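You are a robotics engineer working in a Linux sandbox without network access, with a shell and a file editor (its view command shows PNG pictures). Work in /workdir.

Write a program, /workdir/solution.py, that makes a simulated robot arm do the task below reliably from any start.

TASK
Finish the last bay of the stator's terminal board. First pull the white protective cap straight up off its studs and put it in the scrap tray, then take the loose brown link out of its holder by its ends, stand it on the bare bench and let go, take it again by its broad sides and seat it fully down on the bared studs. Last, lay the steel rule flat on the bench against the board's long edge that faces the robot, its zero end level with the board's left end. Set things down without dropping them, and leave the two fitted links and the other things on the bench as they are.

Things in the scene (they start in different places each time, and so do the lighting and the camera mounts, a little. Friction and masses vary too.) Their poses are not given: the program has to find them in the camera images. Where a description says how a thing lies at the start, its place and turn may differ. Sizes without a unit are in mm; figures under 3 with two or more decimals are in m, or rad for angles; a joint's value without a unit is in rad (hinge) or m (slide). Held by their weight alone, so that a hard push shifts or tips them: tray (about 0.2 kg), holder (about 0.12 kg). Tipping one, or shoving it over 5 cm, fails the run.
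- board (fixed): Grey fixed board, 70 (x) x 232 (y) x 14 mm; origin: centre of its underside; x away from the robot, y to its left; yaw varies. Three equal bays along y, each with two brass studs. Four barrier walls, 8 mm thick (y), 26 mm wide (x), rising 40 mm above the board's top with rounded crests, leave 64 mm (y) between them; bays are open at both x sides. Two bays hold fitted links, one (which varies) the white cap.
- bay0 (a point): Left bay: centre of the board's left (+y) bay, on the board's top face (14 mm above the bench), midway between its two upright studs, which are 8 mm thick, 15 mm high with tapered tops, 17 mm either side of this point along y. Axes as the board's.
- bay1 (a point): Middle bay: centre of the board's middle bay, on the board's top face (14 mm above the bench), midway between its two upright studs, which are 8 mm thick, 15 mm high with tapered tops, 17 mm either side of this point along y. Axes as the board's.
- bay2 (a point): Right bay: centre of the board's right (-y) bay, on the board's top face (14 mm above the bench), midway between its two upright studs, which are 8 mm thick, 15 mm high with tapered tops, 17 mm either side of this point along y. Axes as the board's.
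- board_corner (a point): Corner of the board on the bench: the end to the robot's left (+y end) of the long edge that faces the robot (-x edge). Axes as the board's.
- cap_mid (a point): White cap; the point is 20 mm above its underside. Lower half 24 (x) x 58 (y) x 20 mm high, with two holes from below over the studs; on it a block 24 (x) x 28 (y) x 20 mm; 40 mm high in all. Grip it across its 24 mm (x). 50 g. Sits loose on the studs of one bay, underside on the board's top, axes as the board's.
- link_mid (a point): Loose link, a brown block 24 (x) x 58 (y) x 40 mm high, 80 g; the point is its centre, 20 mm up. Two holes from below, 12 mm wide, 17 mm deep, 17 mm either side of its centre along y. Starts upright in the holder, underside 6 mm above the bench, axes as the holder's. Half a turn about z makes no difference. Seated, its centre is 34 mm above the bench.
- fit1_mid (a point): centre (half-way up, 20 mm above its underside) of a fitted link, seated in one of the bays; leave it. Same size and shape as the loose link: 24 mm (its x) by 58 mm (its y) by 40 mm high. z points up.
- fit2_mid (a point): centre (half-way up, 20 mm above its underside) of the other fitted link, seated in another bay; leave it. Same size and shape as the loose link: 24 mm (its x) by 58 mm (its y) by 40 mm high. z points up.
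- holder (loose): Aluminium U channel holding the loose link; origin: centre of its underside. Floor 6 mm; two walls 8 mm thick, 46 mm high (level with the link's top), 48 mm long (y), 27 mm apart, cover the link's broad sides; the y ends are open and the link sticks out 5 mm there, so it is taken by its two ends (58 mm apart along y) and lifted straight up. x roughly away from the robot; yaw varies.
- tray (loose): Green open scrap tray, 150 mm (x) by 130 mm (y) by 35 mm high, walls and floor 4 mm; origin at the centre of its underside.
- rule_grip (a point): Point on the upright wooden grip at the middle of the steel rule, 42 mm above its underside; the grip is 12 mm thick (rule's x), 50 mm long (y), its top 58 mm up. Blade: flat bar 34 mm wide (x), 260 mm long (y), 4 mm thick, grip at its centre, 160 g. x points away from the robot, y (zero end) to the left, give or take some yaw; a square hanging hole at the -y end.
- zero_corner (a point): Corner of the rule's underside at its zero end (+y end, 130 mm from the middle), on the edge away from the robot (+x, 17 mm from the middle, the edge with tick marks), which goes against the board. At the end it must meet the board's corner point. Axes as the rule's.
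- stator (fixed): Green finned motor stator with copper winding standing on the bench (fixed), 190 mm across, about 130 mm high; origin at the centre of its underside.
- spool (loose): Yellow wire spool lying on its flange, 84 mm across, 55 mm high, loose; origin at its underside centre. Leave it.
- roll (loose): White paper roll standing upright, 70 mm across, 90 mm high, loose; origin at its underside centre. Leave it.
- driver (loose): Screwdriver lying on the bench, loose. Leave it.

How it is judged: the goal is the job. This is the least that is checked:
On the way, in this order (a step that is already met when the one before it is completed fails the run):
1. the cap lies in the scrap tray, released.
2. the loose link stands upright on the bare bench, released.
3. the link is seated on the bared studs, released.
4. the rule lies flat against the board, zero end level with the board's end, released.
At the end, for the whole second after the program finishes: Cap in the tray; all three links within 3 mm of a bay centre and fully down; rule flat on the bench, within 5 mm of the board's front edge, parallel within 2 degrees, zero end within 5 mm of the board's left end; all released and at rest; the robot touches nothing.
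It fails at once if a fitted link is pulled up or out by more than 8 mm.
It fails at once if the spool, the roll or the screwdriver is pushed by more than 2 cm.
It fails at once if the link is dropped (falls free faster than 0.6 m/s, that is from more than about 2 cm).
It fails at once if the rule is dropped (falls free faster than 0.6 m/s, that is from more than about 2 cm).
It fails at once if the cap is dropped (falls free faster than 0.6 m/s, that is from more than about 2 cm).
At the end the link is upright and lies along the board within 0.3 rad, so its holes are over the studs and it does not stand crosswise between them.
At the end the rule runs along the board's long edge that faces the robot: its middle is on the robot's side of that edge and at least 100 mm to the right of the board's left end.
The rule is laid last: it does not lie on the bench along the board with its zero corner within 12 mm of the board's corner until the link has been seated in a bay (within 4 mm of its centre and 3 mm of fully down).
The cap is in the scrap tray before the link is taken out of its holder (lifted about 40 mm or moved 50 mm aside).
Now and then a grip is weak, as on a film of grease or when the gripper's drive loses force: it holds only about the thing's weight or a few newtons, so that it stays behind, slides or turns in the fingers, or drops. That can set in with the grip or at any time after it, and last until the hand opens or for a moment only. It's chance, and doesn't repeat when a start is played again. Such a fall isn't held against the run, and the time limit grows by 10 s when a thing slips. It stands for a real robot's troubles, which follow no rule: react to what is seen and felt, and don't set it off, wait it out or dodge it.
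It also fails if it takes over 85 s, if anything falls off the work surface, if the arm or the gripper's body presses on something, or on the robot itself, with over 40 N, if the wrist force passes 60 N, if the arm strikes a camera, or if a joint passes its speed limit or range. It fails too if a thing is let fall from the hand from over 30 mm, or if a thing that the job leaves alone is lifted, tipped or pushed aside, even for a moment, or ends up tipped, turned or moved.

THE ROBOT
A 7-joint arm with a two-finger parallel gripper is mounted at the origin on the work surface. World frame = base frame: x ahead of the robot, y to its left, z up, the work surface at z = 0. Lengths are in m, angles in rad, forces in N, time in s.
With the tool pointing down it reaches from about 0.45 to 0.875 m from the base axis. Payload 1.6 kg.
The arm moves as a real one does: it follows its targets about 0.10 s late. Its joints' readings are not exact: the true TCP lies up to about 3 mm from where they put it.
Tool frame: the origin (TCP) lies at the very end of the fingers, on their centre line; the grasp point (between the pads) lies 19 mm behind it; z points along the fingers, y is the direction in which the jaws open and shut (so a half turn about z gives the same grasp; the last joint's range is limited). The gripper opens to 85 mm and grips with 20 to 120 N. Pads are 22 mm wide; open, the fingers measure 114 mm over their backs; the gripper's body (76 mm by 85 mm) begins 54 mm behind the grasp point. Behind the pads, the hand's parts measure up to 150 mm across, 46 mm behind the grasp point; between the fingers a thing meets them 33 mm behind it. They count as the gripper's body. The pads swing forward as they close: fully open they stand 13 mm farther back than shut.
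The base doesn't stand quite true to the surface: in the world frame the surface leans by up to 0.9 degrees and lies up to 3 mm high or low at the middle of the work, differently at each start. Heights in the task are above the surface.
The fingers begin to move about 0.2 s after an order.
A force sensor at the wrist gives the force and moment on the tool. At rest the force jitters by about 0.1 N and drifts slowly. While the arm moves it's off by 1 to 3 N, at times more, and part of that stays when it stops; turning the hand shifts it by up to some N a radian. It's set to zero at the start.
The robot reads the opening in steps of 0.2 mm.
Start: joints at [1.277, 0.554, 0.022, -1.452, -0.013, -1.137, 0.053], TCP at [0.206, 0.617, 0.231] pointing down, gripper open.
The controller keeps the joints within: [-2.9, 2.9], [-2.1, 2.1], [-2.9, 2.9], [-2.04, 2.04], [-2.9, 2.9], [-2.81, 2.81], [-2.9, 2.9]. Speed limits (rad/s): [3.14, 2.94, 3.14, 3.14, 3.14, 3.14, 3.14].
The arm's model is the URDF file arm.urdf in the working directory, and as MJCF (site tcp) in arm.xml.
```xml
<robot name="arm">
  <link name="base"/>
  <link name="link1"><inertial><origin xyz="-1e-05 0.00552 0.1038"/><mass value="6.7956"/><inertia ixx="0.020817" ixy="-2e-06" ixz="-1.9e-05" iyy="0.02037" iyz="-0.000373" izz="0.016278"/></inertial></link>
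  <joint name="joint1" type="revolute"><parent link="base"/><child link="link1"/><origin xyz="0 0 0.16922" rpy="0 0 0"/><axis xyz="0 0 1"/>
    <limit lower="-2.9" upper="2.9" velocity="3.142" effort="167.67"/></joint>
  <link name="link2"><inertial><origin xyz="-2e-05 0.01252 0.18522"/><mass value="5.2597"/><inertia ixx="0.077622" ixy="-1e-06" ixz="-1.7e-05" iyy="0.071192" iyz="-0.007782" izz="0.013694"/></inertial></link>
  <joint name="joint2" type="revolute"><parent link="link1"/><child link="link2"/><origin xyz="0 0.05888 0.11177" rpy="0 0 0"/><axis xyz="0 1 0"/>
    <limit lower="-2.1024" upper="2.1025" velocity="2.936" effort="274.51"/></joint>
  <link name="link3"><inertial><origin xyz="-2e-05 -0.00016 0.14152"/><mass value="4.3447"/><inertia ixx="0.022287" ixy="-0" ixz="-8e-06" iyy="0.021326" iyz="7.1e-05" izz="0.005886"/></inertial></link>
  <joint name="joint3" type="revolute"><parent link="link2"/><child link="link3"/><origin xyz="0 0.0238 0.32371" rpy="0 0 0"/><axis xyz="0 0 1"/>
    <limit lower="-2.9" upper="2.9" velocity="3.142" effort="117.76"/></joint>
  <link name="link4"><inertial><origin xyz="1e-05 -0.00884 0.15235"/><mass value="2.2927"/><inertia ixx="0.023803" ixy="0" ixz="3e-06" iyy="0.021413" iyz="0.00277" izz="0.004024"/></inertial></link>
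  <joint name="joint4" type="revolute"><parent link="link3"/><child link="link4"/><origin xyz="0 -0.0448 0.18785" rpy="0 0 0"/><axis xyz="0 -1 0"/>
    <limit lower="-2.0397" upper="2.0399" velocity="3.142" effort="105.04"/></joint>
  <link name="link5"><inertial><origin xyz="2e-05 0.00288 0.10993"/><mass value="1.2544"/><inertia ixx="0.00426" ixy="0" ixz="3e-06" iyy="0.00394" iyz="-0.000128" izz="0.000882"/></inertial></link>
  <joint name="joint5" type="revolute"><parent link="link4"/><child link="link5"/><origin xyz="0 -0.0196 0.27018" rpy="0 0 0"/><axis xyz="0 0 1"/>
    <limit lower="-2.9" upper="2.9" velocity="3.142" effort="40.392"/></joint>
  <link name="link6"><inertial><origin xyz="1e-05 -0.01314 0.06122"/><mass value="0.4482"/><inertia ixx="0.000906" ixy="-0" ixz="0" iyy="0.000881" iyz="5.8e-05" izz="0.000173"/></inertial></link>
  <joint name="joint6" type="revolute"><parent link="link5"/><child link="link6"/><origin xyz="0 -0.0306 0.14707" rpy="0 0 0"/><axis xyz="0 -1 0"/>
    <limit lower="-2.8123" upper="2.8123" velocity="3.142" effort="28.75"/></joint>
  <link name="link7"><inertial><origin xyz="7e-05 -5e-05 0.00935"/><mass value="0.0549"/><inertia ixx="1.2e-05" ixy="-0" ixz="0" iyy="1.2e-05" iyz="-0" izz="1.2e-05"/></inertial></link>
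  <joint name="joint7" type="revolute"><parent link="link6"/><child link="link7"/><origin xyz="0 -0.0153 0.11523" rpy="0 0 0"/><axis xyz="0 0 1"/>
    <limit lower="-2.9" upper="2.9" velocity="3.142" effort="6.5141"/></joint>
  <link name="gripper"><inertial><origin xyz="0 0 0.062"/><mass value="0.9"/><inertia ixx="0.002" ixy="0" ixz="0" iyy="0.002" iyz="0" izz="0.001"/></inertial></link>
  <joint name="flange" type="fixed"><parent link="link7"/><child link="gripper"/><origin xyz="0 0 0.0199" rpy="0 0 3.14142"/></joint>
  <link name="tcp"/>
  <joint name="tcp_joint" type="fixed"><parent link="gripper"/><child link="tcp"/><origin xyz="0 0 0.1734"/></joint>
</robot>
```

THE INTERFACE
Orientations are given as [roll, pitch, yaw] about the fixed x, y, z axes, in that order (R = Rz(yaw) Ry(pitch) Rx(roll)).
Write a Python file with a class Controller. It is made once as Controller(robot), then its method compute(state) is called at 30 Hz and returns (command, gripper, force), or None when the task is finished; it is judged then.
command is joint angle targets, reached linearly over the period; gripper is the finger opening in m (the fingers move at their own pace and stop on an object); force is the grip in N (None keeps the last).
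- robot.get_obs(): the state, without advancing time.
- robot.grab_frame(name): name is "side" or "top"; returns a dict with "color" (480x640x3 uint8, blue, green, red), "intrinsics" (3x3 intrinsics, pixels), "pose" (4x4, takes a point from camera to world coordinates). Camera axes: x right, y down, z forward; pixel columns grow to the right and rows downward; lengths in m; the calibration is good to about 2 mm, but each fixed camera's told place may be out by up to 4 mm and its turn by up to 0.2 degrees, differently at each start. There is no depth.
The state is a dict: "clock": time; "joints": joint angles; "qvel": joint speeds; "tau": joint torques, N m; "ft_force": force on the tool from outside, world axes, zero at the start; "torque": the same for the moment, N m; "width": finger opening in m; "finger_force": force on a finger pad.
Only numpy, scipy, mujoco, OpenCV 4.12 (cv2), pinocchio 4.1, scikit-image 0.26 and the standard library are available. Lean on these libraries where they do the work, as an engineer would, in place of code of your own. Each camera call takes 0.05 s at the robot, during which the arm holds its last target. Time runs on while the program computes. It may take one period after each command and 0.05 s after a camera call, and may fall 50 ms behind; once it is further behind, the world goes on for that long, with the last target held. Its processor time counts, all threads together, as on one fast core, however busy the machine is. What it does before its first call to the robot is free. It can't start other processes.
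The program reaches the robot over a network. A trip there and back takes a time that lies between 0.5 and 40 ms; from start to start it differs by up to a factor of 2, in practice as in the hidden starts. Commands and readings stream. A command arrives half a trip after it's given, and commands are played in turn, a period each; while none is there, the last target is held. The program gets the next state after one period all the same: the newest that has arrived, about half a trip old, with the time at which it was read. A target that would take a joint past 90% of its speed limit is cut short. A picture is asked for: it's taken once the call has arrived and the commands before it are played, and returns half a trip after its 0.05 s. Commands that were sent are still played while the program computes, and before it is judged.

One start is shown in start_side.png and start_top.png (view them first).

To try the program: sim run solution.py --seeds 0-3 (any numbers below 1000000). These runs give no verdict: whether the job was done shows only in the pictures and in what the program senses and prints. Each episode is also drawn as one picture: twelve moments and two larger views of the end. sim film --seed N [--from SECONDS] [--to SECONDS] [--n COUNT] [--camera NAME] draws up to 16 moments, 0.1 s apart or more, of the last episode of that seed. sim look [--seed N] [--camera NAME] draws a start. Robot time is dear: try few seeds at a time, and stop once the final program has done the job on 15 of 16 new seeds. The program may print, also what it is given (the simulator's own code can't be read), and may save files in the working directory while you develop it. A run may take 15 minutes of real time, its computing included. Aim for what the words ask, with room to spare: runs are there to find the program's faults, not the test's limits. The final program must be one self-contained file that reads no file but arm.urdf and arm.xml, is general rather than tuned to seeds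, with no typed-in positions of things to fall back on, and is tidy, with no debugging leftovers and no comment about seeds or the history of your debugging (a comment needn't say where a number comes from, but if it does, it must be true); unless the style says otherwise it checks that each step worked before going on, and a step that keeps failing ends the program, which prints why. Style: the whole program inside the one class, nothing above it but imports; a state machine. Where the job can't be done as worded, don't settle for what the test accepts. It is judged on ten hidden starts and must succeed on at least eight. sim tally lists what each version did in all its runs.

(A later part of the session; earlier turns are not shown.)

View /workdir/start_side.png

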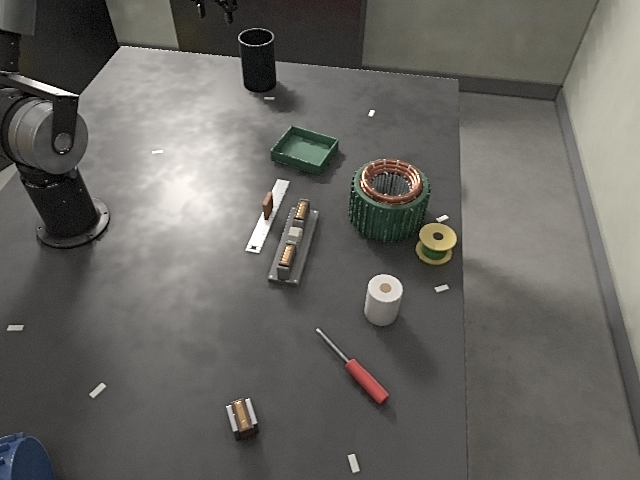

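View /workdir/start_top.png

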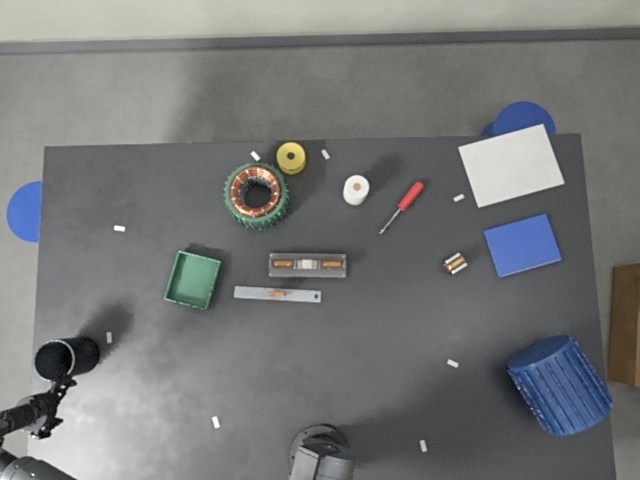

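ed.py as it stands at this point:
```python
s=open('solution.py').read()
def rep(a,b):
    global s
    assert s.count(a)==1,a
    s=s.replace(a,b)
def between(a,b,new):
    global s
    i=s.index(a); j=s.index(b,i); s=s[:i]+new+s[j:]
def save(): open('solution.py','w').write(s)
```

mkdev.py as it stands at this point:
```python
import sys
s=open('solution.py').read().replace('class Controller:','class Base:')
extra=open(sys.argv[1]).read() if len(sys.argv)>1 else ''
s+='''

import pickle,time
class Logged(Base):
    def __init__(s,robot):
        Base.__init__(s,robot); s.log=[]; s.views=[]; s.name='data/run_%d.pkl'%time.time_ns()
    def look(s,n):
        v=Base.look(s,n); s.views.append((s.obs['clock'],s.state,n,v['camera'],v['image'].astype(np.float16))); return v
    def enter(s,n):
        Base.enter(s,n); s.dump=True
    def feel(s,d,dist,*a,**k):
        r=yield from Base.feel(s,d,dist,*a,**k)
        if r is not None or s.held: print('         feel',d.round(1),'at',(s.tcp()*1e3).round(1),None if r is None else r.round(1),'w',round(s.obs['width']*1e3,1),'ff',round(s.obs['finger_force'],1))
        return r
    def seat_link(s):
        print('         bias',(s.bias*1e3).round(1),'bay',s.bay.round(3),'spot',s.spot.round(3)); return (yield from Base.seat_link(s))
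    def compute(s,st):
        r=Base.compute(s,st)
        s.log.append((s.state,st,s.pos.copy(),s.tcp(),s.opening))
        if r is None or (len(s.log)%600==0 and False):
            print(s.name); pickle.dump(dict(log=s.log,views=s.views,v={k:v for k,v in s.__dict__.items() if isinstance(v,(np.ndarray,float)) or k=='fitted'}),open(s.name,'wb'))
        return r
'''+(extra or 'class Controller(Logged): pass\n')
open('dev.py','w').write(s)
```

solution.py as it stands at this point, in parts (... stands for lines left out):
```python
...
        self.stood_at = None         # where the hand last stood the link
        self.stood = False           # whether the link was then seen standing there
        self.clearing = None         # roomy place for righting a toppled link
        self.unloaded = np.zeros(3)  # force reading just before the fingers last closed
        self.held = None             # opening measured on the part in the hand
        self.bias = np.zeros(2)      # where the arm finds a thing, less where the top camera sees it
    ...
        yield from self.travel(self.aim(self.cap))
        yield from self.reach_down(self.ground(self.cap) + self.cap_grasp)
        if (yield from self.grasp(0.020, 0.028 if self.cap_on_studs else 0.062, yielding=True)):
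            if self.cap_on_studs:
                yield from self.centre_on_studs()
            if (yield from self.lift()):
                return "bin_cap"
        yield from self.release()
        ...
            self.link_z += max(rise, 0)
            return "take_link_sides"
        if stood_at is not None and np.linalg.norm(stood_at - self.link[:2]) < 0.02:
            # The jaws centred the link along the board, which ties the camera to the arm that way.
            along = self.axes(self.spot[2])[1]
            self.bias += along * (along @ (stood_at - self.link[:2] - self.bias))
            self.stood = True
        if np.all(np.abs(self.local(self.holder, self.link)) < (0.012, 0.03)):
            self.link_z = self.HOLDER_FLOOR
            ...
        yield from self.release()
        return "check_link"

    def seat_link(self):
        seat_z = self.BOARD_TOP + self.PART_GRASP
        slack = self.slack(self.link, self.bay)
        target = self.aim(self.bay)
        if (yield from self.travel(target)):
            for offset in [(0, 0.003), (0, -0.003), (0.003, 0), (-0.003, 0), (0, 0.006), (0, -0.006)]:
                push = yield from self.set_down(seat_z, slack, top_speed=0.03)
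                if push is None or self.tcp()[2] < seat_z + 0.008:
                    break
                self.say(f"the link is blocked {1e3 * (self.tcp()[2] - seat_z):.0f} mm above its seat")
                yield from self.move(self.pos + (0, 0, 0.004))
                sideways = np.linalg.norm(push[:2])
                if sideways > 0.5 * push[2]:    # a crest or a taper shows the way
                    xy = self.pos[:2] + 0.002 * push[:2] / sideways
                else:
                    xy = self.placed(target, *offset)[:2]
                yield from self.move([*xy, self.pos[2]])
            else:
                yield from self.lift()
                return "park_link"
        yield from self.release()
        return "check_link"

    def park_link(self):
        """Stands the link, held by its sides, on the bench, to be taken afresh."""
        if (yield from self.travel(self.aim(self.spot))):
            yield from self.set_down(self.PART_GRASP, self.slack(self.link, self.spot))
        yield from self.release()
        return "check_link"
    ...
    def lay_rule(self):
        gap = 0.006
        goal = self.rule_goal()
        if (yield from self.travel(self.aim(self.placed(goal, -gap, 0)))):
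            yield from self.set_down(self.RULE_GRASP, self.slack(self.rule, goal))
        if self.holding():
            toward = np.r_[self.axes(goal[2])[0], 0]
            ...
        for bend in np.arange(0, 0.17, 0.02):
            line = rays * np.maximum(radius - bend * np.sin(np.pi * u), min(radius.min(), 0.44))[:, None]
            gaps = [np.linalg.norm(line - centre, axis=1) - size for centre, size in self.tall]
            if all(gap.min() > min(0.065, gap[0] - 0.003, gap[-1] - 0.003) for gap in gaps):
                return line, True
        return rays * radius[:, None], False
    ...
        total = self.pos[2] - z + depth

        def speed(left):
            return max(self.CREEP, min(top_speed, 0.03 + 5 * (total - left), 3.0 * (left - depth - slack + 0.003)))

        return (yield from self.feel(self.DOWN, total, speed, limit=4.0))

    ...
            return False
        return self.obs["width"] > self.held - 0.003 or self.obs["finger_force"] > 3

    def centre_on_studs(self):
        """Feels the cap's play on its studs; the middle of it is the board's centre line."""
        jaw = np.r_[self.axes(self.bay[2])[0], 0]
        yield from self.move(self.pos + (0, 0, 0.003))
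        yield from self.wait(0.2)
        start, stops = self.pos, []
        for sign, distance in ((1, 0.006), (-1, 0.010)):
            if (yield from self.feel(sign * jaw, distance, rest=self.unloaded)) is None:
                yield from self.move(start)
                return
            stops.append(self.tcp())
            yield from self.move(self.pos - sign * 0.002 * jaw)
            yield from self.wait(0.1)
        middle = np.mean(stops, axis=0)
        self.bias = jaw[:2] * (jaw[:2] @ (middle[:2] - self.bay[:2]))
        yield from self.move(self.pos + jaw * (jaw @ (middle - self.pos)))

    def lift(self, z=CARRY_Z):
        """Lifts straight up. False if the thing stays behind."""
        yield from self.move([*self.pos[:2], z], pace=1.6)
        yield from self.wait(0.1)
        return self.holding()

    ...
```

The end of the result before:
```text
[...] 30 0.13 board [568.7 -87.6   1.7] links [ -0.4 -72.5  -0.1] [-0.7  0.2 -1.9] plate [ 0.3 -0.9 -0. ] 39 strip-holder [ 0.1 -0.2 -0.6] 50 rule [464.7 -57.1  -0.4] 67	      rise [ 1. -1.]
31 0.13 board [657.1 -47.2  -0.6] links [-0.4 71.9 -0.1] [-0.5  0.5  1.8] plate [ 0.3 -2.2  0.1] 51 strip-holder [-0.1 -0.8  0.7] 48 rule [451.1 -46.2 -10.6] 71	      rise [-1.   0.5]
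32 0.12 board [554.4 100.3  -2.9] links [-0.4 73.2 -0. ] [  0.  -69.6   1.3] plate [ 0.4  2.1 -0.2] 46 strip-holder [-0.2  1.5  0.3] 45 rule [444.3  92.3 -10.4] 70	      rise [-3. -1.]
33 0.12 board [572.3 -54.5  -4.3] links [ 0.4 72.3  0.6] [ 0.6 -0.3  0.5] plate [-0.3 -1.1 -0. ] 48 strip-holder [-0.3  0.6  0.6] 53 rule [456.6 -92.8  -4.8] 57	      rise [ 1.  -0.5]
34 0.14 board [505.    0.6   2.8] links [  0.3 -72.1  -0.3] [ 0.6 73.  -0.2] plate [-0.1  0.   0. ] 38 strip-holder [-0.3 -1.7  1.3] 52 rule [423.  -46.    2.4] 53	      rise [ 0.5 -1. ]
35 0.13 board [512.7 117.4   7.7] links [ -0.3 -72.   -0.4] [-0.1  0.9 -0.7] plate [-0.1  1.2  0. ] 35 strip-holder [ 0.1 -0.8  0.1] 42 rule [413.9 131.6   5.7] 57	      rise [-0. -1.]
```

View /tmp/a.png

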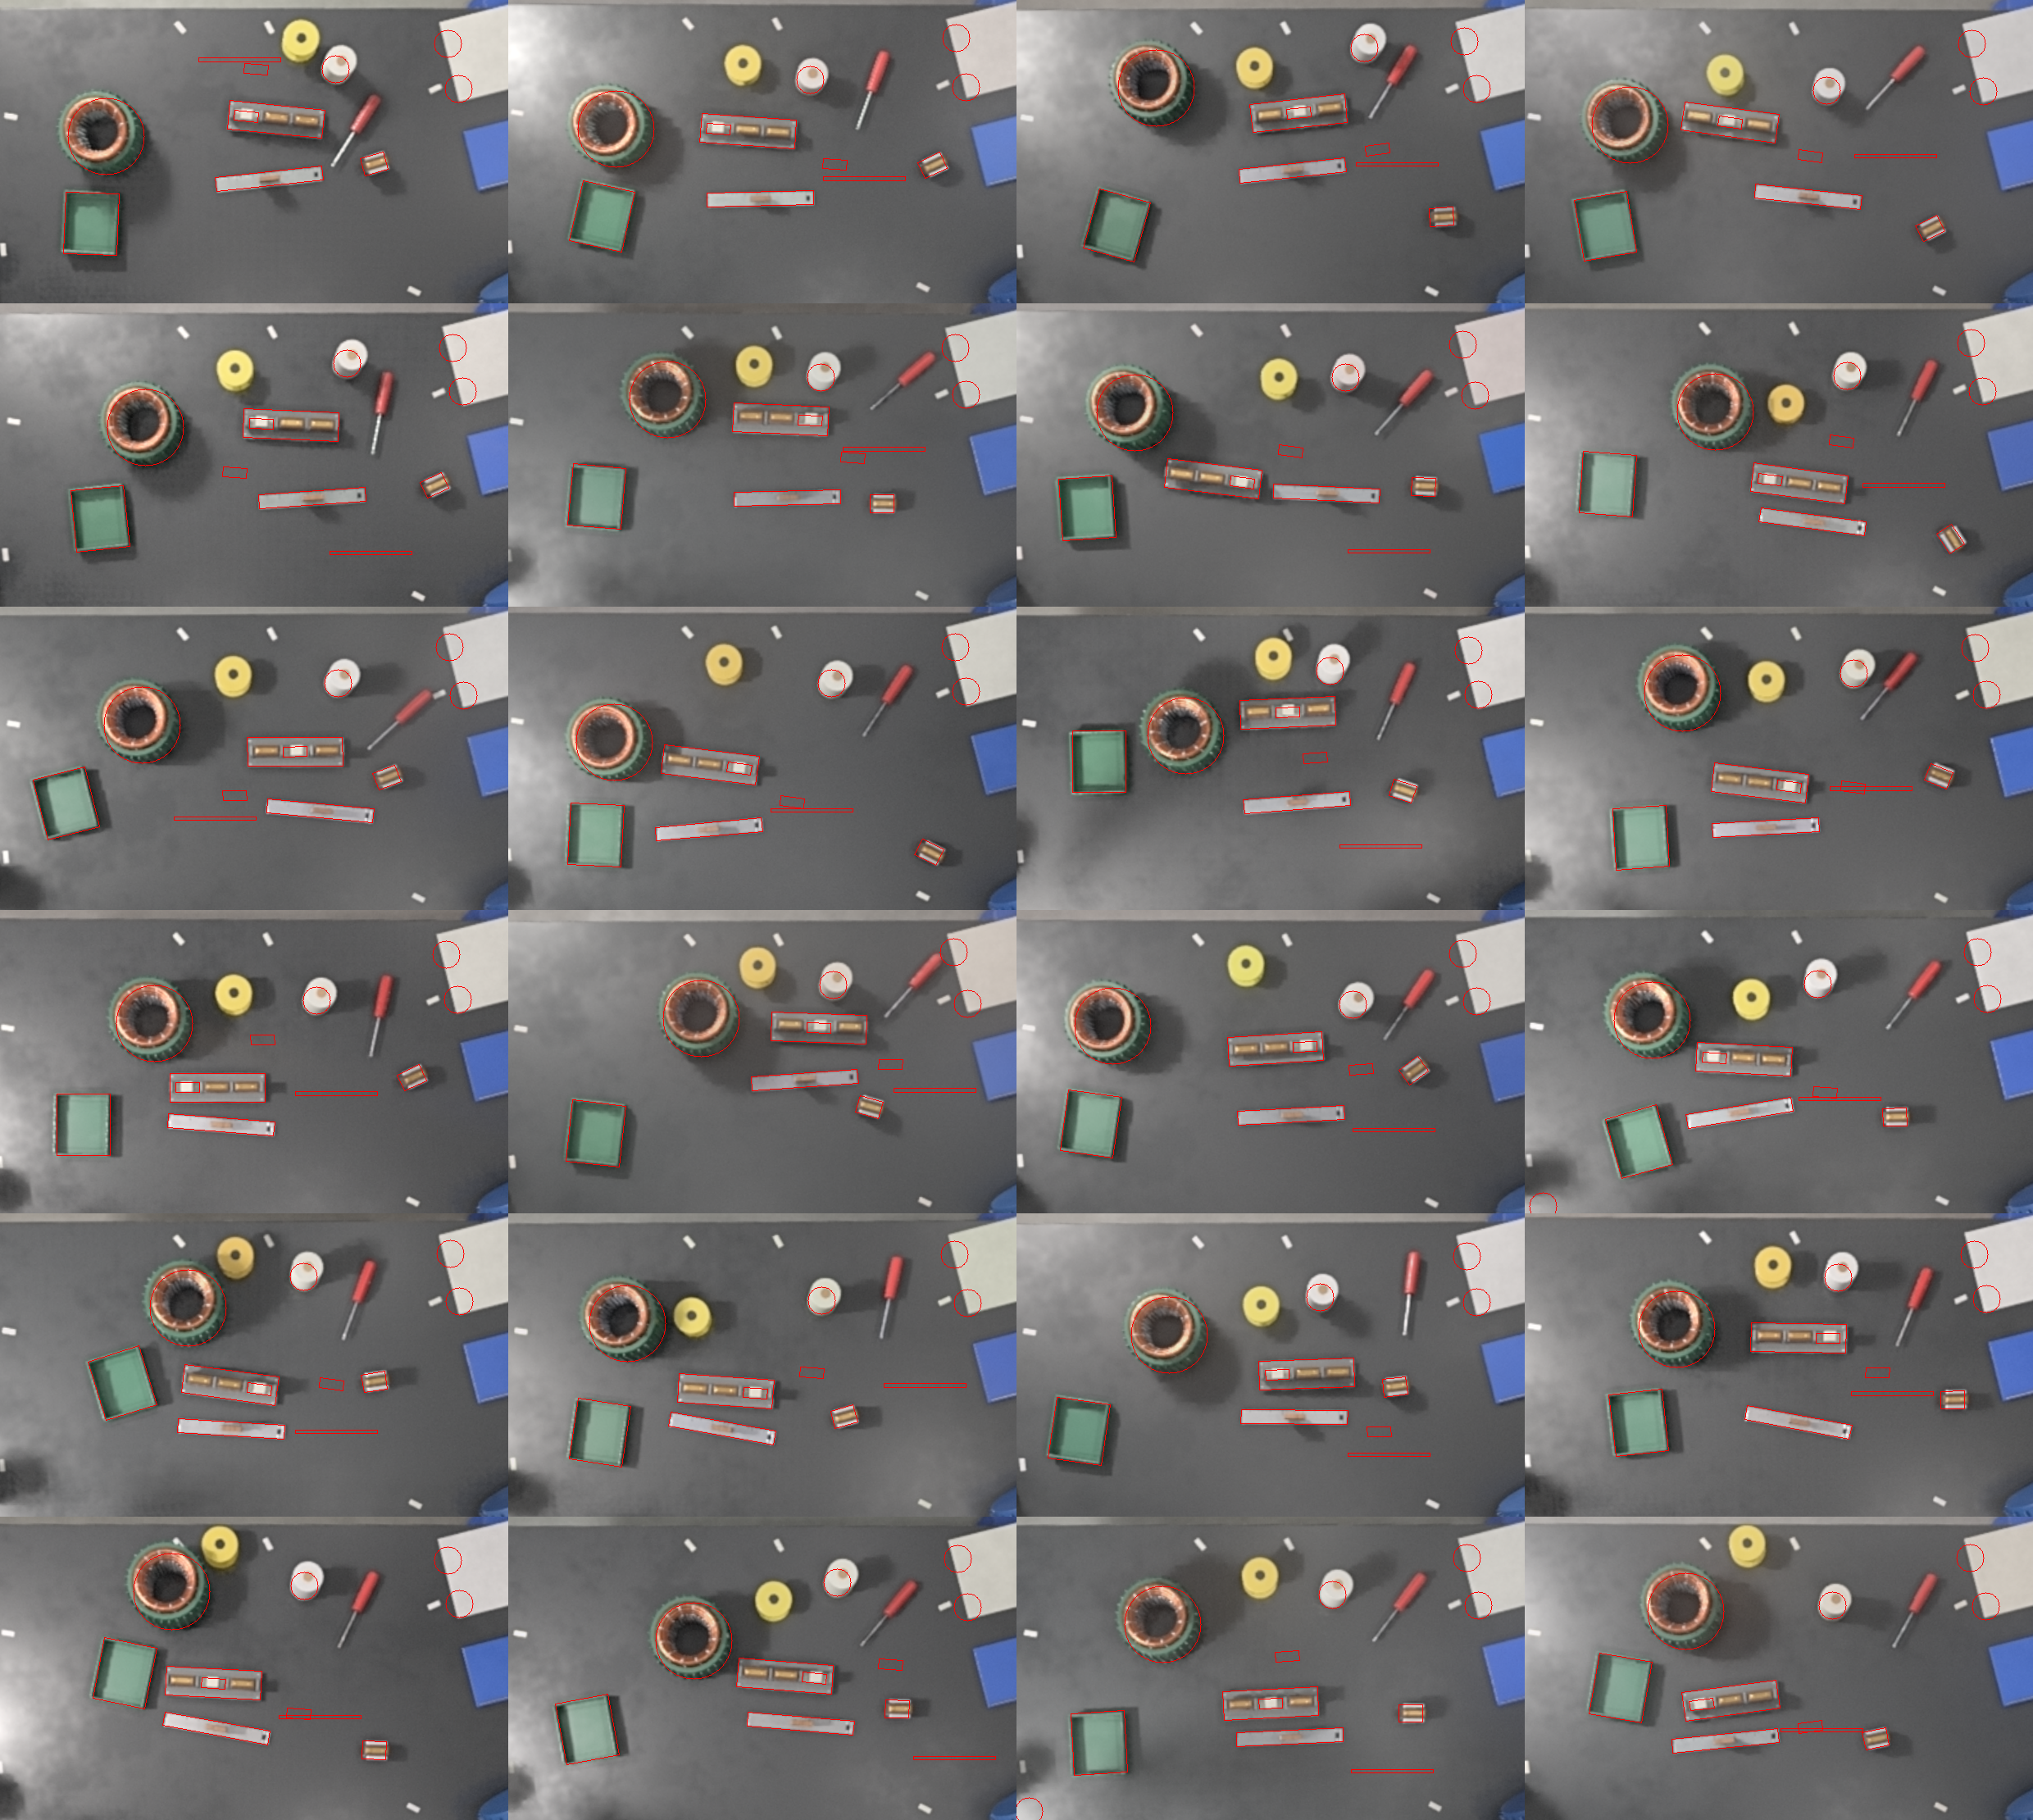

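```bash
cd /workdir; python - <<'E'
from ed import *
between("    def seat_link","    def park_link",'''    def seat_link(self):
        seat_z = self.BOARD_TOP + self.PART_GRASP
        slack = self.slack(self.link, self.bay)
        target = self.aim(self.bay)
        if (yield from self.travel(target)):
            for offset in [(0, 0.003), (0, -0.003), (0.003, 0), (-0.003, 0), (0, 0.006), (0, -0.006)]:
                push = yield from self.set_down(seat_z, slack, top_speed=0.03)
                if push is None or self.tcp()[2] < seat_z + 0.007:
                    break
                self.say(f"the link stops {1e3 * (self.tcp()[2] - seat_z):.0f} mm early")
                sideways = np.linalg.norm(push[:2])
                if sideways > push[2]:    # a crest or a taper shows the way
                    xy = self.pos[:2] + 0.002 * push[:2] / sideways
                    yield from self.move(self.pos + (0, 0, 0.004))
                elif (yield from self.centre_on_studs()) is not None:    # it is on, but hangs low in the fingers
                    yield from self.set_down(seat_z, slack, top_speed=self.CREEP)
                    break
                else:
                    xy = self.placed(target, *offset)[:2]
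                yield from self.move([*xy, self.pos[2]])
            else:
                yield from self.lift()
                return "park_link"
        yield from self.release()
        return "check_link"

''')
between("    def centre_on_studs","    def lift(",'''    def centre_on_studs(self):
        """Eases the held thing up and feels its play on the studs, across the board.

        Goes to the middle of the play and returns it, or None if no studs are felt.
        """
        across = np.r_[self.axes(self.board[2])[0], 0]
        yield from self.move(self.pos + (0, 0, 0.003))
        yield from self.wait(0.2)
        start, stops = self.pos, []
        for way, distance in ((across, 0.006), (-across, 0.009)):
            if (yield from self.feel(way, distance, rest=self.unloaded)) is None:
                yield from self.move(start)
                return None
            stops.append(self.tcp())
            yield from self.move(self.pos - 0.002 * way)
            yield from self.wait(0.1)
        middle = np.mean(stops, axis=0)
        yield from self.move(self.pos + across * (across @ (middle - self.pos)))
        return middle[:2]

''')
rep('''            if self.cap_on_studs:
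                yield from self.centre_on_studs()
''','''            middle = (yield from self.centre_on_studs()) if self.cap_on_studs else None
            if middle is not None:
                self.calibrate(self.axes(self.board[2])[0], middle, self.bay)
''')
rep('''            # The jaws centred the link along the board, which ties the camera to the arm that way.
            along = self.axes(self.spot[2])[1]
            self.bias += along * (along @ (stood_at - self.link[:2] - self.bias))
''','''            self.calibrate(self.axes(self.spot[2])[1], stood_at, self.link)    # the jaws centred it this way
''')
rep('''    def aim(''','''    def calibrate(self, direction, felt, seen):
        """Ties the top camera to the arm along one direction, from a place known to both."""
        self.bias += direction * (direction @ (felt - seen[:2] - self.bias))

    def aim(''')
rep('''                push = yield from self.set_down(seat_z, slack, top_speed=0.03)
''','''                self.unloaded = self.obs["ft_force"].copy() if self.pos[2] > self.CARRY_Z - 0.001 else self.unloaded
                push = yield from self.set_down(seat_z, slack, top_speed=0.03)
''') if False else None
rep('''        if (yield from self.travel(target)):
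            for offset''','''        if (yield from self.travel(target)):
            self.unloaded = self.obs["ft_force"].copy()
            for offset''')
rep("# force reading just before the fingers last closed","# force reading with the hand free, in its present pose")
rep('''            return max(self.CREEP, min(top_speed, 0.03 + 5 * (total - left), 3.0 * (left - depth - slack + 0.003)))
''','''            above = left - depth
            if above < slack + 0.003:
                return self.CREEP
            # The thing may have slid down in the fingers and arrive early.
            return min(top_speed, 0.03 + 5 * (total - left), 0.022 + 4 * max(0, above - 0.026))
''')
rep('''        if (yield from self.travel(self.aim(self.placed(goal, -gap, 0)))):
''','''        target = self.aim(self.placed(goal, -gap, 0))
        target[2] = self.yaw + goal[2] - self.rule[2]    # no half turn: the zero end stays on the left
        if (yield from self.travel(target)):
''')
rep("min(0.065, gap[0]","min(0.072, gap[0]")
save()
E
cat > t.py <<'E'
class Controller(Logged):
    def take_link_sides(s):
        s.PART_GRASP=.028; r=yield from Logged.take_link_sides(s); s.PART_GRASP=.015; return r
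E
python mkdev.py t.py; sim run dev.py --seeds 12;  python mkdev.py; sim run dev.py --seeds 22; cat solution.py
```

```text
seed 12: ran (56.99 s, 0.06 s of it while the program computed)
  peaks (forces smoothed over 0.04 s; joint_speed as a share of its limit): {'wrist_N': 21.43, 'joint_speed': 0.64}
  printed:
      0.0 s  take_cap
             feel [ 1.  -0.1  0. ] at [677.3  18.9  32.4] [-4.1  3.2 -0. ] w 23.6 ff 20.5
             feel [-1.   0.1 -0. ] at [673.3  20.6  33.1] [ 3.5 -3.  -0.8] w 23.6 ff 20.6
      9.0 s  bin_cap
             feel [ 0.  0. -1.] at [413.6 398.6  13.8] [-0.8  1.1  6.5] w 23.6 ff 21.5
     15.3 s  check_cap
     17.1 s  take_link_ends
     21.0 s  stand_link
             feel [ 0.  0. -1.] at [790.5  -3.8  15.9] [-1.1  1.3  6.8] w 57.6 ff 23.3
     27.3 s  check_link
     28.6 s  take_link_sides
     33.5 s  seat_link
             bias [-2.1 -5.7] bay [ 0.677  0.019 -0.101] spot [ 0.792 -0.004 -0.101]
             feel [ 0.  0. -1.] at [674.9  14.2  40.6] [-3.1  3.8 12.9] w 23.5 ff 22.8
     37.3 s  the link stops 12 mm early
             feel [ 1.  -0.1  0. ] at [676.1  14.4  43.2] [-3.1  5.2  0.9] w 23.5 ff 21.3
             feel [-1.   0.1 -0. ] at [673.6  14.4  43.1] [ 3.6  4.7 -0.8] w 23.5 ff 21.1
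             feel [ 0.  0. -1.] at [674.9  14.1  40.6] [-2.5  4.5 10.8] w 23.5 ff 22.4
     41.8 s  check_link
     43.0 s  the link stands -1.0 mm above its neighbour
     43.0 s  take_rule
     47.6 s  lay_rule
             feel [ 0.  0. -1.] at [608.5 -66.3  29.3] [-0.3  1.   6.9] w 11.7 ff 22.4
             feel [ 1.  -0.1  0. ] at [615.1 -67.3  30.8] [-3.3  1.1 -0.2] w 11.7 ff 21.9
             feel [ 0.  0. -1.] at [615.  -66.8  29.4] [-3.6  0.1 11.7] w 11.7 ff 23.6
     54.2 s  check_rule
     55.5 s  rule off by -0.8 mm across, -0.1 mm along, 0.2 deg
     55.5 s  done
    data/run_1799223983012705517.pkl
seed 12 drawn, picture: /workdir/pics/film_56_12.png
1 run
seed 22: ran (56.65 s, 0.05 s of it while the program computed)
  peaks (forces smoothed over 0.04 s; joint_speed as a share of its limit): {'wrist_N': 14.92, 'joint_speed': 0.61}
  printed:
      0.0 s  take_cap
             feel [1. 0. 0.] at [703.7 -40.9  33.4] [-3.6  0.2  0.2] w 23.6 ff 19.9
             feel [-1. -0. -0.] at [699.5 -40.6  34. ] [ 2.5 -1.9 -0.8] w 23.6 ff 19.9
      9.6 s  bin_cap
             feel [ 0.  0. -1.] at [582.4 419.   18. ] [-1.3  0.4  7.9] w 23.6 ff 21.3
     16.5 s  check_cap
     20.0 s  take_link_ends
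     23.9 s  stand_link
             feel [ 0.  0. -1.] at [ 591.4 -104.2   13.8] [-0.6  1.8  9.7] w 57.6 ff 23.7
     29.3 s  check_link
     30.3 s  take_link_sides
     35.3 s  seat_link
             bias [-0.9  3.5] bay [ 0.702 -0.041  0.044] spot [ 0.592 -0.104  0.044]
             feel [ 0.  0. -1.] at [701.6 -38.   28.4] [-0.3  1.2  6.5] w 23.6 ff 22.4
     41.0 s  check_link
     42.2 s  the link stands 2.0 mm above its neighbour
     42.2 s  take_rule
     46.7 s  lay_rule
             feel [ 0.  0. -1.] at [644.3 -54.3  27.3] [-1.4  1.9 16.2] w 11.7 ff 22.7
             feel [1. 0. 0.] at [650.1 -54.8  28.6] [-2.6  0.7  0.2] w 11.7 ff 20.6
             feel [ 0.  0. -1.] at [650.2 -53.9  27.3] [-2.1  0.4 12.1] w 11.7 ff 23.2
     53.8 s  check_rule
     55.2 s  rule off by -0.8 mm across, -0.1 mm along, 0.1 deg
     55.2 s  done
    data/run_1799224051678737620.pkl
seed 22 drawn, picture: /workdir/pics/film_57_22.png
1 run
import cv2
import mujoco
import numpy as np
from scipy.ndimage import map_coordinates
from scipy.optimize import minimize
from scipy.spatial.transform import Rotation


class Controller:
    """Finishes the terminal board: cap to the tray, link on the studs, rule to the board.

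    A state machine. Each state is a generator that yields once per control period and
    returns the name of the next state. A pose on the bench is (x, y, yaw).
    """

    DT = 1 / 30
    SWIVEL = -0.9        # joint 3: with the elbow swung out, the hand reaches close to the base
    GRIP = 20.0          # a light grip lets a part slide before the wrist is overloaded
    CARRY_Z = 0.105      # TCP height that clears the board, the holder and the rule
    HIGH_Z = 0.17        # TCP height that clears everything
    CREEP = 0.012        # speed at which contact is made
    MAX_TRIES = 4
    DOWN = np.array([0.0, 0.0, -1.0])

    BOARD_TOP = 0.014
    BAY_PITCH = 0.072
    PART_HEIGHT = 0.040  # link and cap
    HOLDER_FLOOR = 0.006
    TRAY_FLOOR = 0.004
    PART_GRASP = 0.015   # TCP above the underside of a link or the cap
    LOW_GRASP = 0.009    # the same for one that may lie on its side
    RULE_GRASP = 0.028   # TCP above the underside of the rule

    # Faces that are brighter than their surroundings: (x, y, height, size in x, size in y).
    STRIP = [(0, 0, 0.040, 0.012, 0.050)]
    HOLDER_WALLS = [(0.0175, 0, 0.046, 0.008, 0.048), (-0.0175, 0, 0.046, 0.008, 0.048)]
    CROWN = [(0, 0, 0.040, 0.024, 0.028)]
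    BLADE = [(0, 0, 0.004, 0.034, 0.260)]
    PLATE = [(0, 0, 0.014, 0.070, 0.232)]

    # How a toppled link can lie: (size along the axis it is rolled about, size across that, height).
    TOPPLED = [(0.058, 0.040, 0.024), (0.058, 0.024, 0.040), (0.024, 0.040, 0.058)]

    class Stop(Exception):
        """The job cannot go on."""

    def __init__(self, robot):
        self.robot = robot
        self.model = mujoco.MjModel.from_xml_path("arm.xml")
        self.data = mujoco.MjData(self.model)
        self.states = {
            "survey": self.survey,
            "take_cap": self.take_cap,
            "bin_cap": self.bin_cap,
            "check_cap": self.check_cap,
            "take_link_ends": self.take_link_ends,
            "stand_link": self.stand_link,
            "check_link": self.check_link,
            "fetch_toppled_link": self.fetch_toppled_link,
            "right_link": self.right_link,
            "take_link_sides": self.take_link_sides,
            "seat_link": self.seat_link,
            "park_link": self.park_link,
            "take_rule": self.take_rule,
            "lay_rule": self.lay_rule,
            "check_rule": self.check_rule,
        }
        self.state = "survey"
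        self.steps = self.survey()
        self.tries = {}
        self.obs = None
        self.q = None                # commanded joints, TCP position, hand yaw and opening
        self.pos = None
        self.yaw = 0.0
        self.tilt = 0.0
        self.opening = 0.085
        self.careful = False
        self.stood_at = None         # where the hand last stood the link
        self.stood = False           # whether the link was then seen standing there
        self.clearing = None         # roomy place for righting a toppled link
        self.unloaded = np.zeros(3)  # force reading with the hand free, in its present pose
        self.held = None             # opening measured on the part in the hand
        self.bias = np.zeros(2)      # where the arm finds a thing, less where the top camera sees it

    def compute(self, state):
        self.obs = state
        if self.q is None:
            self.q = np.array(state["joints"])
            self.pos, rot = self.forward(self.q)
            self.yaw = np.arctan2(rot[1, 1], rot[0, 1])
            self.swivel = self.q[2]
        while self.state != "done":
            try:
                next(self.steps)
                return self.q.copy(), self.opening, self.GRIP
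            except StopIteration as result:
                self.enter(result.value)
            except self.Stop as why:
                print(f"Stopped in {self.state}: {why}")
                return None
        return None

    def enter(self, name):
        self.state = name
        self.say(name)
        if name != "done":
            self.steps = self.states[name]()

    def say(self, text):
        print(f"{self.obs['clock']:5.1f} s  {text}")

    def attempt(self, what, careful=False):
        """Counts a try. After a failure things may lie awkwardly, so the hand goes carefully."""
        self.tries[what] = self.tries.get(what, 0) + 1
        if self.tries[what] > self.MAX_TRIES:
            raise self.Stop(f"could not {what} in {self.MAX_TRIES} tries")
        self.careful = careful or self.tries[what] > 1

    # ------------------------------------------------------------------ states

    def survey(self):
        self.attempt("make out the scene")
        view = self.look("top")
        self.stator = self.find_stator(view)
        self.tall = [(self.stator, 0.095)] + [(roll, 0.035) for roll in self.find_rolls(view)]
        self.tray = self.find_tray(view)
        self.rule = self.find_rule(view)
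        found = self.find_board(view, self.find_links(view, self.PART_HEIGHT + self.BOARD_TOP))
        if self.tray is None or self.rule is None or found is None:
            yield from self.wait(0.2)
            return "survey"
        self.board, self.bay, self.fitted, loose = found
        self.link = self.fit(view, self.raised(self.STRIP, self.HOLDER_FLOOR) + self.HOLDER_WALLS, loose)[0]
        self.link_z = self.HOLDER_FLOOR
        self.holder = self.link.copy()
        self.cap, self.cap_on_studs = self.bay, True
        self.first_view = view
        self.spot = np.r_[self.find_spot(0.075, self.bay), self.board[2]]
        return "take_cap"

    def take_cap(self):
        self.attempt("take the cap")
        self.opening = 0.054 if self.cap_on_studs else 0.085
        self.cap_grasp = self.PART_GRASP if self.cap_on_studs else self.LOW_GRASP
        yield from self.travel(self.aim(self.cap))
        yield from self.reach_down(self.ground(self.cap) + self.cap_grasp)
        if (yield from self.grasp(0.020, 0.028 if self.cap_on_studs else 0.062, yielding=True)):
            middle = (yield from self.centre_on_studs()) if self.cap_on_studs else None
            if middle is not None:
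                self.calibrate(self.axes(self.board[2])[0], middle, self.bay)
            if (yield from self.lift()):
                return "bin_cap"
        yield from self.release()
        return "check_cap"

    def bin_cap(self):
        if (yield from self.travel(self.aim(self.tray))):
            yield from self.set_down(self.TRAY_FLOOR + self.cap_grasp, self.slack(self.cap, self.tray))
        yield from self.release()
        return "check_cap"

    def check_cap(self):
        self.opening = 0.085
        viewpoints = [self.aim(self.link, across=True), self.viewpoint(-0.42), self.viewpoint(0.5)]
        cap = yield from self.search("the cap", self.find_cap, viewpoints)
        if np.all(np.abs(self.local(self.tray, cap)) < 0.055):
            return "take_link_ends"
        self.cap_on_studs = np.linalg.norm(self.local(self.bay, cap)) < 0.012
        self.cap = self.bay if self.cap_on_studs else cap
        return "take_cap"

    def take_link_ends(self):
        self.attempt("take the link by its ends")
        self.opening = 0.085
        yield from self.travel(self.aim(self.link, across=True))
        yield from self.reach_down(self.link_z + self.PART_GRASP)
        if (yield from self.grasp(0.054, 0.062)) and (yield from self.lift()):
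            return "stand_link"
        yield from self.release()
        return "check_link"

    def stand_link(self):
        if (yield from self.travel(self.aim(self.spot, across=True))):
            yield from self.set_down(self.PART_GRASP, self.slack(self.link, self.spot))
        if self.holding():
            self.stood_at = self.tcp()[:2]
        yield from self.release()
        return "check_link"

    def check_link(self):
        """Finds the loose link, wherever it is, and picks the step that is due."""
        viewpoints = [self.viewpoint(y) for y in (self.pos[1] + 0.17, 0.5, -0.4)]
        self.link, self.toppled = yield from self.search("the loose link", self.find_loose_link, viewpoints)
        stood_at, self.stood_at = self.stood_at, None
        self.link_z = self.ground(self.link)
        if self.toppled:
            in_clearing = self.clearing is not None and np.linalg.norm(self.local(self.clearing, self.link)) < 0.02
            if in_clearing and abs(self.half_turn(self.link[2] - self.clearing[2])) < 0.2:
                return "right_link"
            return "fetch_toppled_link"
        if np.all(np.abs(self.local(self.bay, self.link)) < (0.02, 0.03)):
            rise = self.link_rise()
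            self.say(f"the link stands {1e3 * rise:.1f} mm above its neighbour")
            if self.stood and rise < 0.006 and np.linalg.norm(self.local(self.bay, self.link)) < 0.004:
                return "take_rule"
            self.link_z += max(rise, 0)
            return "take_link_sides"
        if stood_at is not None and np.linalg.norm(stood_at - self.link[:2]) < 0.02:
            self.calibrate(self.axes(self.spot[2])[1], stood_at, self.link)    # the jaws centred it this way
            self.stood = True
        if np.all(np.abs(self.local(self.holder, self.link)) < (0.012, 0.03)):
            self.link_z = self.HOLDER_FLOOR
            return "take_link_ends"
        return "take_link_sides" if self.stood else "take_link_ends"

    def fetch_toppled_link(self):
        """Lays the toppled link in a clearing, its top facing the side camera or away from it."""
        self.attempt("fetch the toppled link", careful=True)
        place = self.find_spot(0.12, self.spot)
        self.clearing = np.r_[place, 0.6 * np.arctan2(place[1], place[0])]
        length, _, height = self.toppled
        grasp_z = max(self.LOW_GRASP, height - 0.028)
        self.opening = min(0.085, length + 0.026)
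        yield from self.travel(self.aim(self.link))
        yield from self.reach_down(self.link_z + grasp_z)
        if (yield from self.grasp(length - 0.004, length + 0.004)) and (yield from self.lift()):
            if (yield from self.travel(self.aim(self.clearing))):
                yield from self.set_down(grasp_z, self.slack(self.link, self.clearing))
        yield from self.release()
        return "check_link"

    def right_link(self):
        """Takes the toppled link with the hand aslant and rolls it a quarter turn, brass side up."""
        self.attempt("right the link")
        length, breadth, height = self.toppled
        top = self.top_side()
        target = self.aim(self.placed(self.link, 0, top * (self.PART_GRASP - breadth / 2)))
        tilt = -top * np.pi / 4 * np.sign(np.cos(target[2] - self.link[2]))
        self.opening = min(0.085, length + 0.026)
        yield from self.travel(target, tilt=tilt)
        yield from self.reach_down(max(height / 2, 0.013))
        if (yield from self.grasp(length - 0.004, length + 0.004)) and (yield from self.lift(0.055)):
            if (yield from self.travel(target, 0.055, -tilt)):
                yield from self.set_down(self.PART_GRASP, 0.010)
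                self.stood = self.stood or self.holding()
        yield from self.release()
        return "check_link"

    def take_link_sides(self):
        self.attempt("take the link by its sides")
        self.opening = 0.050
        yield from self.travel(self.aim(self.link))
        yield from self.reach_down(self.link_z + self.PART_GRASP)
        if (yield from self.grasp(0.020, 0.028, yielding=self.link_z > 0)) and (yield from self.lift()):
< truncated lines 319-655 >
...------------------------------------------------------- vision

    def look(self, name):
        """A view: the camera matrix and the picture, scaled so that the bench is grey at 100."""
        frames = [self.robot.grab_frame(name) for _ in range(2)]
        view = {"camera": frames[0]["intrinsics"] @ np.linalg.inv(frames[0]["pose"])[:3],
                "eye": frames[0]["pose"][:3, 3],
                "image": (frames[0]["color"].astype(np.float32) + frames[1]["color"]) / 2}
        bench = np.median(self.plan(view, 0.0, 0.02).reshape(-1, 3), axis=0)
        view["image"] *= (100 / bench).astype(np.float32)
        view["bright"] = view["image"][..., 1:].mean(axis=2)
        return view

    @staticmethod
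    def grid(cell):
        """Maps (column, row, 1) of a plan to (x, y) over the part of the bench within reach."""
        return np.array([[0, -cell, 0.96], [-cell, 0, 0.62]])

    def plan(self, view, z, cell=0.002):
        """The picture as a map of the level plane at height z."""
        warp = view["camera"] @ np.vstack([self.grid(cell), [0, 0, z], [0, 0, 1]])
        size = (round(1.24 / cell), round(0.74 / cell))
        return cv2.warpPerspective(view["image"], warp, size, flags=cv2.INTER_LINEAR | cv2.WARP_INVERSE_MAP,
                                   borderMode=cv2.BORDER_REPLICATE)

    def blobs(self, mask, least, most, cell=0.002):
        """The points (x, y) of each patch of a plan's mask whose area in mm2 is in range."""
        _, labels, stats, _ = cv2.connectedComponentsWithStats(mask.astype(np.uint8))
        for label, (left, top, width, height, area) in enumerate(stats):
            if label and least < area * (1e3 * cell) ** 2 < most:
                rows, columns = np.nonzero(labels[top:top + height, left:left + width] == label)
                yield np.c_[columns + left, rows + top, np.ones(area)] @ self.grid(cell).T

    def in_sight(self, view, points):
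        """Whether the camera sees a patch on the bench well clear of the arm."""
        ray = np.r_[points.mean(axis=0), 0.024] - view["eye"]
        tcp = self.tcp()
        joints = np.vstack([self.data.xpos[2:], tcp])    # from the shoulder on
        girths = [0.11, 0.125, 0.10, 0.09, 0.08, 0.08, 0.08]
        for start, end, girth in zip(joints, joints[1:], girths):
            gaps = np.linalg.norm(np.cross(np.linspace(start, end, 8) - view["eye"], ray), axis=1)
            if gaps.min() < girth * np.linalg.norm(ray):
                return False
        return True

    def largest(self, view, mask, least, most):
        """The largest patch of a size in range that is in plain sight, or None."""
        return max((points for points in self.blobs(mask, least, most) if self.in_sight(view, points)),
                   key=len, default=None)

    def blob_pose(self, points):
        """Centre of a patch, with the y axis along its length."""
        short = np.linalg.eigh(np.cov(points.T))[1][:, 0]
        return np.r_[points.mean(axis=0), self.half_turn(np.arctan2(short[1], short[0]))]

    def box_pose(self, points):
        """Pose of the rectangle round a patch, with the y axis along its length, and its two sides."""
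        corners = cv2.boxPoints(cv2.minAreaRect(points.astype(np.float32))).astype(float)
        short, long = sorted((corners[1] - corners[0], corners[2] - corners[1]), key=np.linalg.norm)
        pose = np.r_[corners.mean(axis=0), self.half_turn(np.arctan2(short[1], short[0]))]
        return pose, np.linalg.norm([short, long], axis=1)

    def sample(self, view, pose, points):
        """Brightness at points given in the frame of a thing."""
        world = np.c_[points[:, :2] @ self.axes(pose[2]) + pose[:2], points[:, 2], np.ones(len(points))]
        u, v, w = view["camera"] @ world.T
        return map_coordinates(view["bright"], [v / w, u / w], order=1, mode="nearest")

    @staticmethod
    def raised(faces, z, y=0.0):
        return [(fx, fy + y, fz + z, sx, sy) for fx, fy, fz, sx, sy in faces]

    @staticmethod
    def outline(faces, grow):
        points = []
        for x, y, z, sx, sy in faces:
            for side in (-1, 1):
                points += [(x + side * (sx / 2 + grow), y + t * sy, z) for t in np.linspace(-0.45, 0.45, int(sy / 0.002))]
                points += [(x + t * sx, y + side * (sy / 2 + grow), z) for t in np.linspace(-0.35, 0.35, int(sx / 0.001))]
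        return np.array(points)

    def contrast(self, view, faces, width=0.002):
        """Function of a pose: how much brighter it is just inside the faces' edges than just outside."""
        points = np.vstack([self.outline(faces, -width), self.outline(faces, width)])

        def score(pose):
            inside, outside = self.sample(view, pose, points).reshape(2, -1)
            return np.mean(inside - outside)

        return score

    def fit(self, view, faces, pose):
        """Lays the faces' edges on those in the picture, from a rough pose. Returns pose and contrast."""
        length = max(2 * abs(face[1]) + face[4] for face in faces)
        unit = np.array([0.001, 0.001, 0.002 / length])
        score = self.contrast(view, faces)
        best = minimize(lambda step: -score(pose + step * unit), np.zeros(3), method="Nelder-Mead",
                        options={"initial_simplex": 1.5 * np.eye(4, 3), "xatol": 0.05, "fatol": 0.05})
        return pose + best.x * unit, -best.fun

    def find_stator(self, view):
        blue, green, red = cv2.split(self.plan(view, 0.125))
        copper = cv2.morphologyEx(((red - blue > 35) & (red - green > 22) & (green - blue > 8)).astype(np.uint8),
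                                  cv2.MORPH_CLOSE, np.ones((5, 5)))
        ring = max(self.blobs(copper, 3000, 30000), key=len, default=None)
        if ring is None:
            raise self.Stop("the stator is nowhere to be seen")
        return np.array(cv2.minEnclosingCircle(ring.astype(np.float32))[0])

    def find_rolls(self, view):
        """Centres of white discs of the size of the paper roll's top."""
        light = self.plan(view, 0.09).min(axis=2)
        white = ((light > 160) & (light > cv2.blur(light, (91, 91)) + 35)).astype(np.uint8)
        white = cv2.morphologyEx(white, cv2.MORPH_CLOSE, np.ones((15, 15)))
        white = cv2.morphologyEx(white, cv2.MORPH_OPEN, cv2.getStructuringElement(cv2.MORPH_ELLIPSE, (27, 27)))
        return [points.mean(axis=0) for points in self.blobs(white, 2500, 7000)]

    def find_tray(self, view):
        blue, green, red = cv2.split(self.plan(view, 0.02))
        mask = (green > 1.12 * red + 3) & (green > blue)
        rows, columns = np.indices(mask.shape)
        x, y = np.tensordot(self.grid(0.002), [columns, rows, np.ones(mask.shape)], 1)
        mask &= np.hypot(x - self.stator[0], y - self.stator[1]) > 0.1
        mask = cv2.morphologyEx(mask.astype(np.uint8), cv2.MORPH_OPEN, np.ones((9, 9)))
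        points = max(self.blobs(mask, 12000, 28000), key=len, default=None)
        return None if points is None else self.box_pose(points)[0] + (0, 0, np.pi / 2)

    def find_rule(self, view):
        """The rule: a wooden grip in the middle of a long bright blade."""
        blue, _, red = cv2.split(self.plan(view, 0.05))
        score, best, most = self.contrast(view, self.BLADE, 0.004), None, 12.0
        for points in self.blobs((red - blue > 28) & (red > 125), 200, 1600):
            rough = self.blob_pose(points)
            if np.linalg.norm(rough[:2] - self.stator) > 0.1:
                for turn in np.linspace(-0.3, 0.3, 21):
                    pose = rough + (0, 0, turn)
                    if score(pose) > most:
                        best, most = pose, score(pose)
        if best is None:
            return None
        pose, contrast = self.fit(view, self.BLADE, best)
        return pose if contrast > 25 else None

    def find_links(self, view, top):
        """Upright links, by the brass strip on their tops, taken to be at height top."""
        blue, green, red = cv2.split(self.plan(view, top))
        brass = (red - blue > 40) & (red > 135) & (green - blue > 0.45 * (red - blue))
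        links = []
        for points in self.blobs(brass, 300, 1300):
            rough = self.blob_pose(points)
            length = np.ptp(points @ self.axes(rough[2])[1])
            if 0.036 < length < 0.066 and np.linalg.norm(rough[:2] - self.stator) > 0.1:
                pose, contrast = self.fit(view, self.raised(self.STRIP, top - self.PART_HEIGHT), rough)
                if contrast > 18:
                    links.append(pose)
        return links

    def find_board(self, view, links):
        """Returns the board, the capped bay, the fitted links' places along the board, and the loose link."""
        if len(links) != 3:
            return None
        pairs = [(links[i - 1], links[i - 2], links[i]) for i in range(3)]
        right, left, loose = min(pairs, key=lambda p: abs(self.local(p[0], p[1])[0]) + abs(self.local(p[1], p[0])[0])
                                 + 0.2 * np.linalg.norm(p[0][:2] - p[1][:2]))
        if right[1] > left[1]:
            right, left = left, right
        span = left[:2] - right[:2]
        middle = np.r_[(left[:2] + right[:2]) / 2, np.arctan2(-span[0], span[1])]
        bays = np.linalg.norm(span) / self.BAY_PITCH
        if abs(bays - 2) < 0.1:
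            board, capped = middle, 0
        elif abs(bays - 1) < 0.1:
            top = self.BOARD_TOP + self.PART_HEIGHT
            capped = max((-1, 1), key=lambda side: self.sample(view, middle, self.outline(
                [(0, side * 1.5 * self.BAY_PITCH, top, 0.012, 0.014)], 0)).mean())
            board = self.placed(middle, 0, capped * self.BAY_PITCH / 2)
        else:
            return None
        fitted = [bay * self.BAY_PITCH for bay in (-1, 0, 1) if bay != capped]
        strips = [face for y in fitted for face in self.raised(self.STRIP, self.BOARD_TOP, y)]
        tops = strips + self.raised(self.CROWN, self.BOARD_TOP, capped * self.BAY_PITCH)
        board = self.fit(view, self.PLATE + tops, board)[0]
        # The walls hide the plate's ends, so the place along the board is taken from the tops alone.
        board = self.placed(board, 0, self.local(board, self.fit(view, tops, board)[0])[1])
        return board, self.placed(board, 0, capped * self.BAY_PITCH), fitted, loose

    def find_loose_link(self, view):
        """The loose link's pose, and how it lies (one of TOPPLED, or None if it is upright)."""
        for link in self.find_links(view, self.PART_HEIGHT):
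            if all(np.linalg.norm(self.local(self.board, link) - (0, y)) > 0.02 for y in self.fitted):
                return self.fit(view, self.raised(self.STRIP, self.ground(link)), link)[0], None
        now, before = (self.plan(v, 0.024) @ np.float32([-0.5, -0.5, 1]) for v in (view, self.first_view))
        brown = ((now > 18) & (now > cv2.dilate(before, np.ones((3, 3))) + 14)).astype(np.uint8)
        points = self.largest(view, cv2.morphologyEx(brown, cv2.MORPH_OPEN, np.ones((4, 4))), 600, 3600)
        if points is None:
            return None
        pose, sides = self.box_pose(points)
        lie = min(self.TOPPLED, key=lambda lie: np.linalg.norm(sides - sorted(lie[:2])))
        if lie[0] > lie[1]:
            pose[2] = self.half_turn(pose[2] + np.pi / 2)
        return pose, lie

    def top_side(self):
        """Whether the toppled link's brass top faces along its +y (1) or -y (-1) axis."""
        view = self.look("side")
        length, breadth, height = self.toppled
        near = np.sign(self.local(self.link, view["eye"])[1])
        view["bright"] = view["image"] @ np.float32([-0.73, 1, -0.27])    # zero on grey and on brown
        face = np.array([(x, near * breadth / 2, z) for x in np.linspace(-0.4, 0.4, 15) * length
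                         for z in np.linspace(0.3, 0.7, 5) * height])
        shifts = np.arange(-0.012, 0.013, 0.002)
        brass = max(self.sample(view, self.link + (dx, dy, 0), face).mean() for dx in shifts for dy in shifts)
        return near if brass > 1.6 else -near

    def link_rise(self):
        """Height of the link in the bay over its neighbour, whose top looks the same from the side."""
        view = self.look("side")
        top = self.BOARD_TOP + self.PART_HEIGHT
        patch = np.array([(x, y, top) for x in np.arange(-16, 17, 2) / 1e3 for y in np.arange(-32, 33, 1.5) / 1e3])
        neighbour = min((self.placed(self.board, 0, y) for y in self.fitted),
                        key=lambda pose: np.linalg.norm(pose - self.bay))
        wanted = self.sample(view, neighbour, patch)
        link = np.r_[self.link[:2], self.board[2]]
        return max(np.arange(-0.005, 0.045, 0.0005),
                   key=lambda rise: np.corrcoef(wanted, self.sample(view, link, patch + (0, 0, rise)))[0, 1])

    def find_cap(self, view):
        """The cap: still in its bay, or else a white patch that was not there at the start."""
        top = self.BOARD_TOP + self.PART_HEIGHT
        crown = self.outline([(0, 0, top, 0.012, 0.014)], 0)
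        level = 0.78 * self.sample(self.first_view, self.bay, crown).mean()
        if self.sample(view, self.bay, crown).mean() > level and self.in_sight(view, self.bay[None, :2]):
            return self.bay
        now, before = (self.plan(v, 0.024).mean(axis=2) for v in (view, self.first_view))
        white = (now > level) & (now > before + 25)
        points = self.largest(view, white, 400, 2800)
        return None if points is None else self.box_pose(points)[0]

    def find_spot(self, space, near):
        """A bare place, close to a given one and towards the holder, with some space around it."""
        cell = 0.004
        plan = cv2.GaussianBlur(self.plan(self.first_view, 0.0, cell), (0, 0), 0.8)
        grey = plan.mean(axis=2)
        edges = np.hypot(cv2.Sobel(grey, cv2.CV_32F, 1, 0), cv2.Sobel(grey, cv2.CV_32F, 0, 1)) / 8 > 7
        taken = edges | (np.ptp(plan, axis=2) > 18)
        room = cv2.distanceTransform((~taken).astype(np.uint8), cv2.DIST_L2, 5) * cell
        rows, columns = np.indices(room.shape)
        places = np.c_[columns.ravel(), rows.ravel(), np.ones(room.size)] @ self.grid(cell).T
        on_board = np.abs((places - self.board[:2]) @ self.axes(self.board[2]).T) - (0.035, 0.116)
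        room = np.minimum(room.ravel(), np.linalg.norm(np.maximum(on_board, 0), axis=1))
        for centre, size in self.tall:
            room = np.minimum(room, np.linalg.norm(places - centre, axis=1) - size - 0.6 * space)
        radius = np.linalg.norm(places, axis=1)
        cost = np.linalg.norm(places - near[:2], axis=1) + 0.5 * np.linalg.norm(places - self.holder[:2], axis=1)
        cost += 10 * np.maximum(space - room, 0)
        cost[(room < 0.7 * space) | (radius < 0.45) | (radius > 0.82)] = np.inf
        if np.isinf(cost.min()):
            raise self.Stop("there is no bare place to stand the link")
        return places[cost.argmin()]
```

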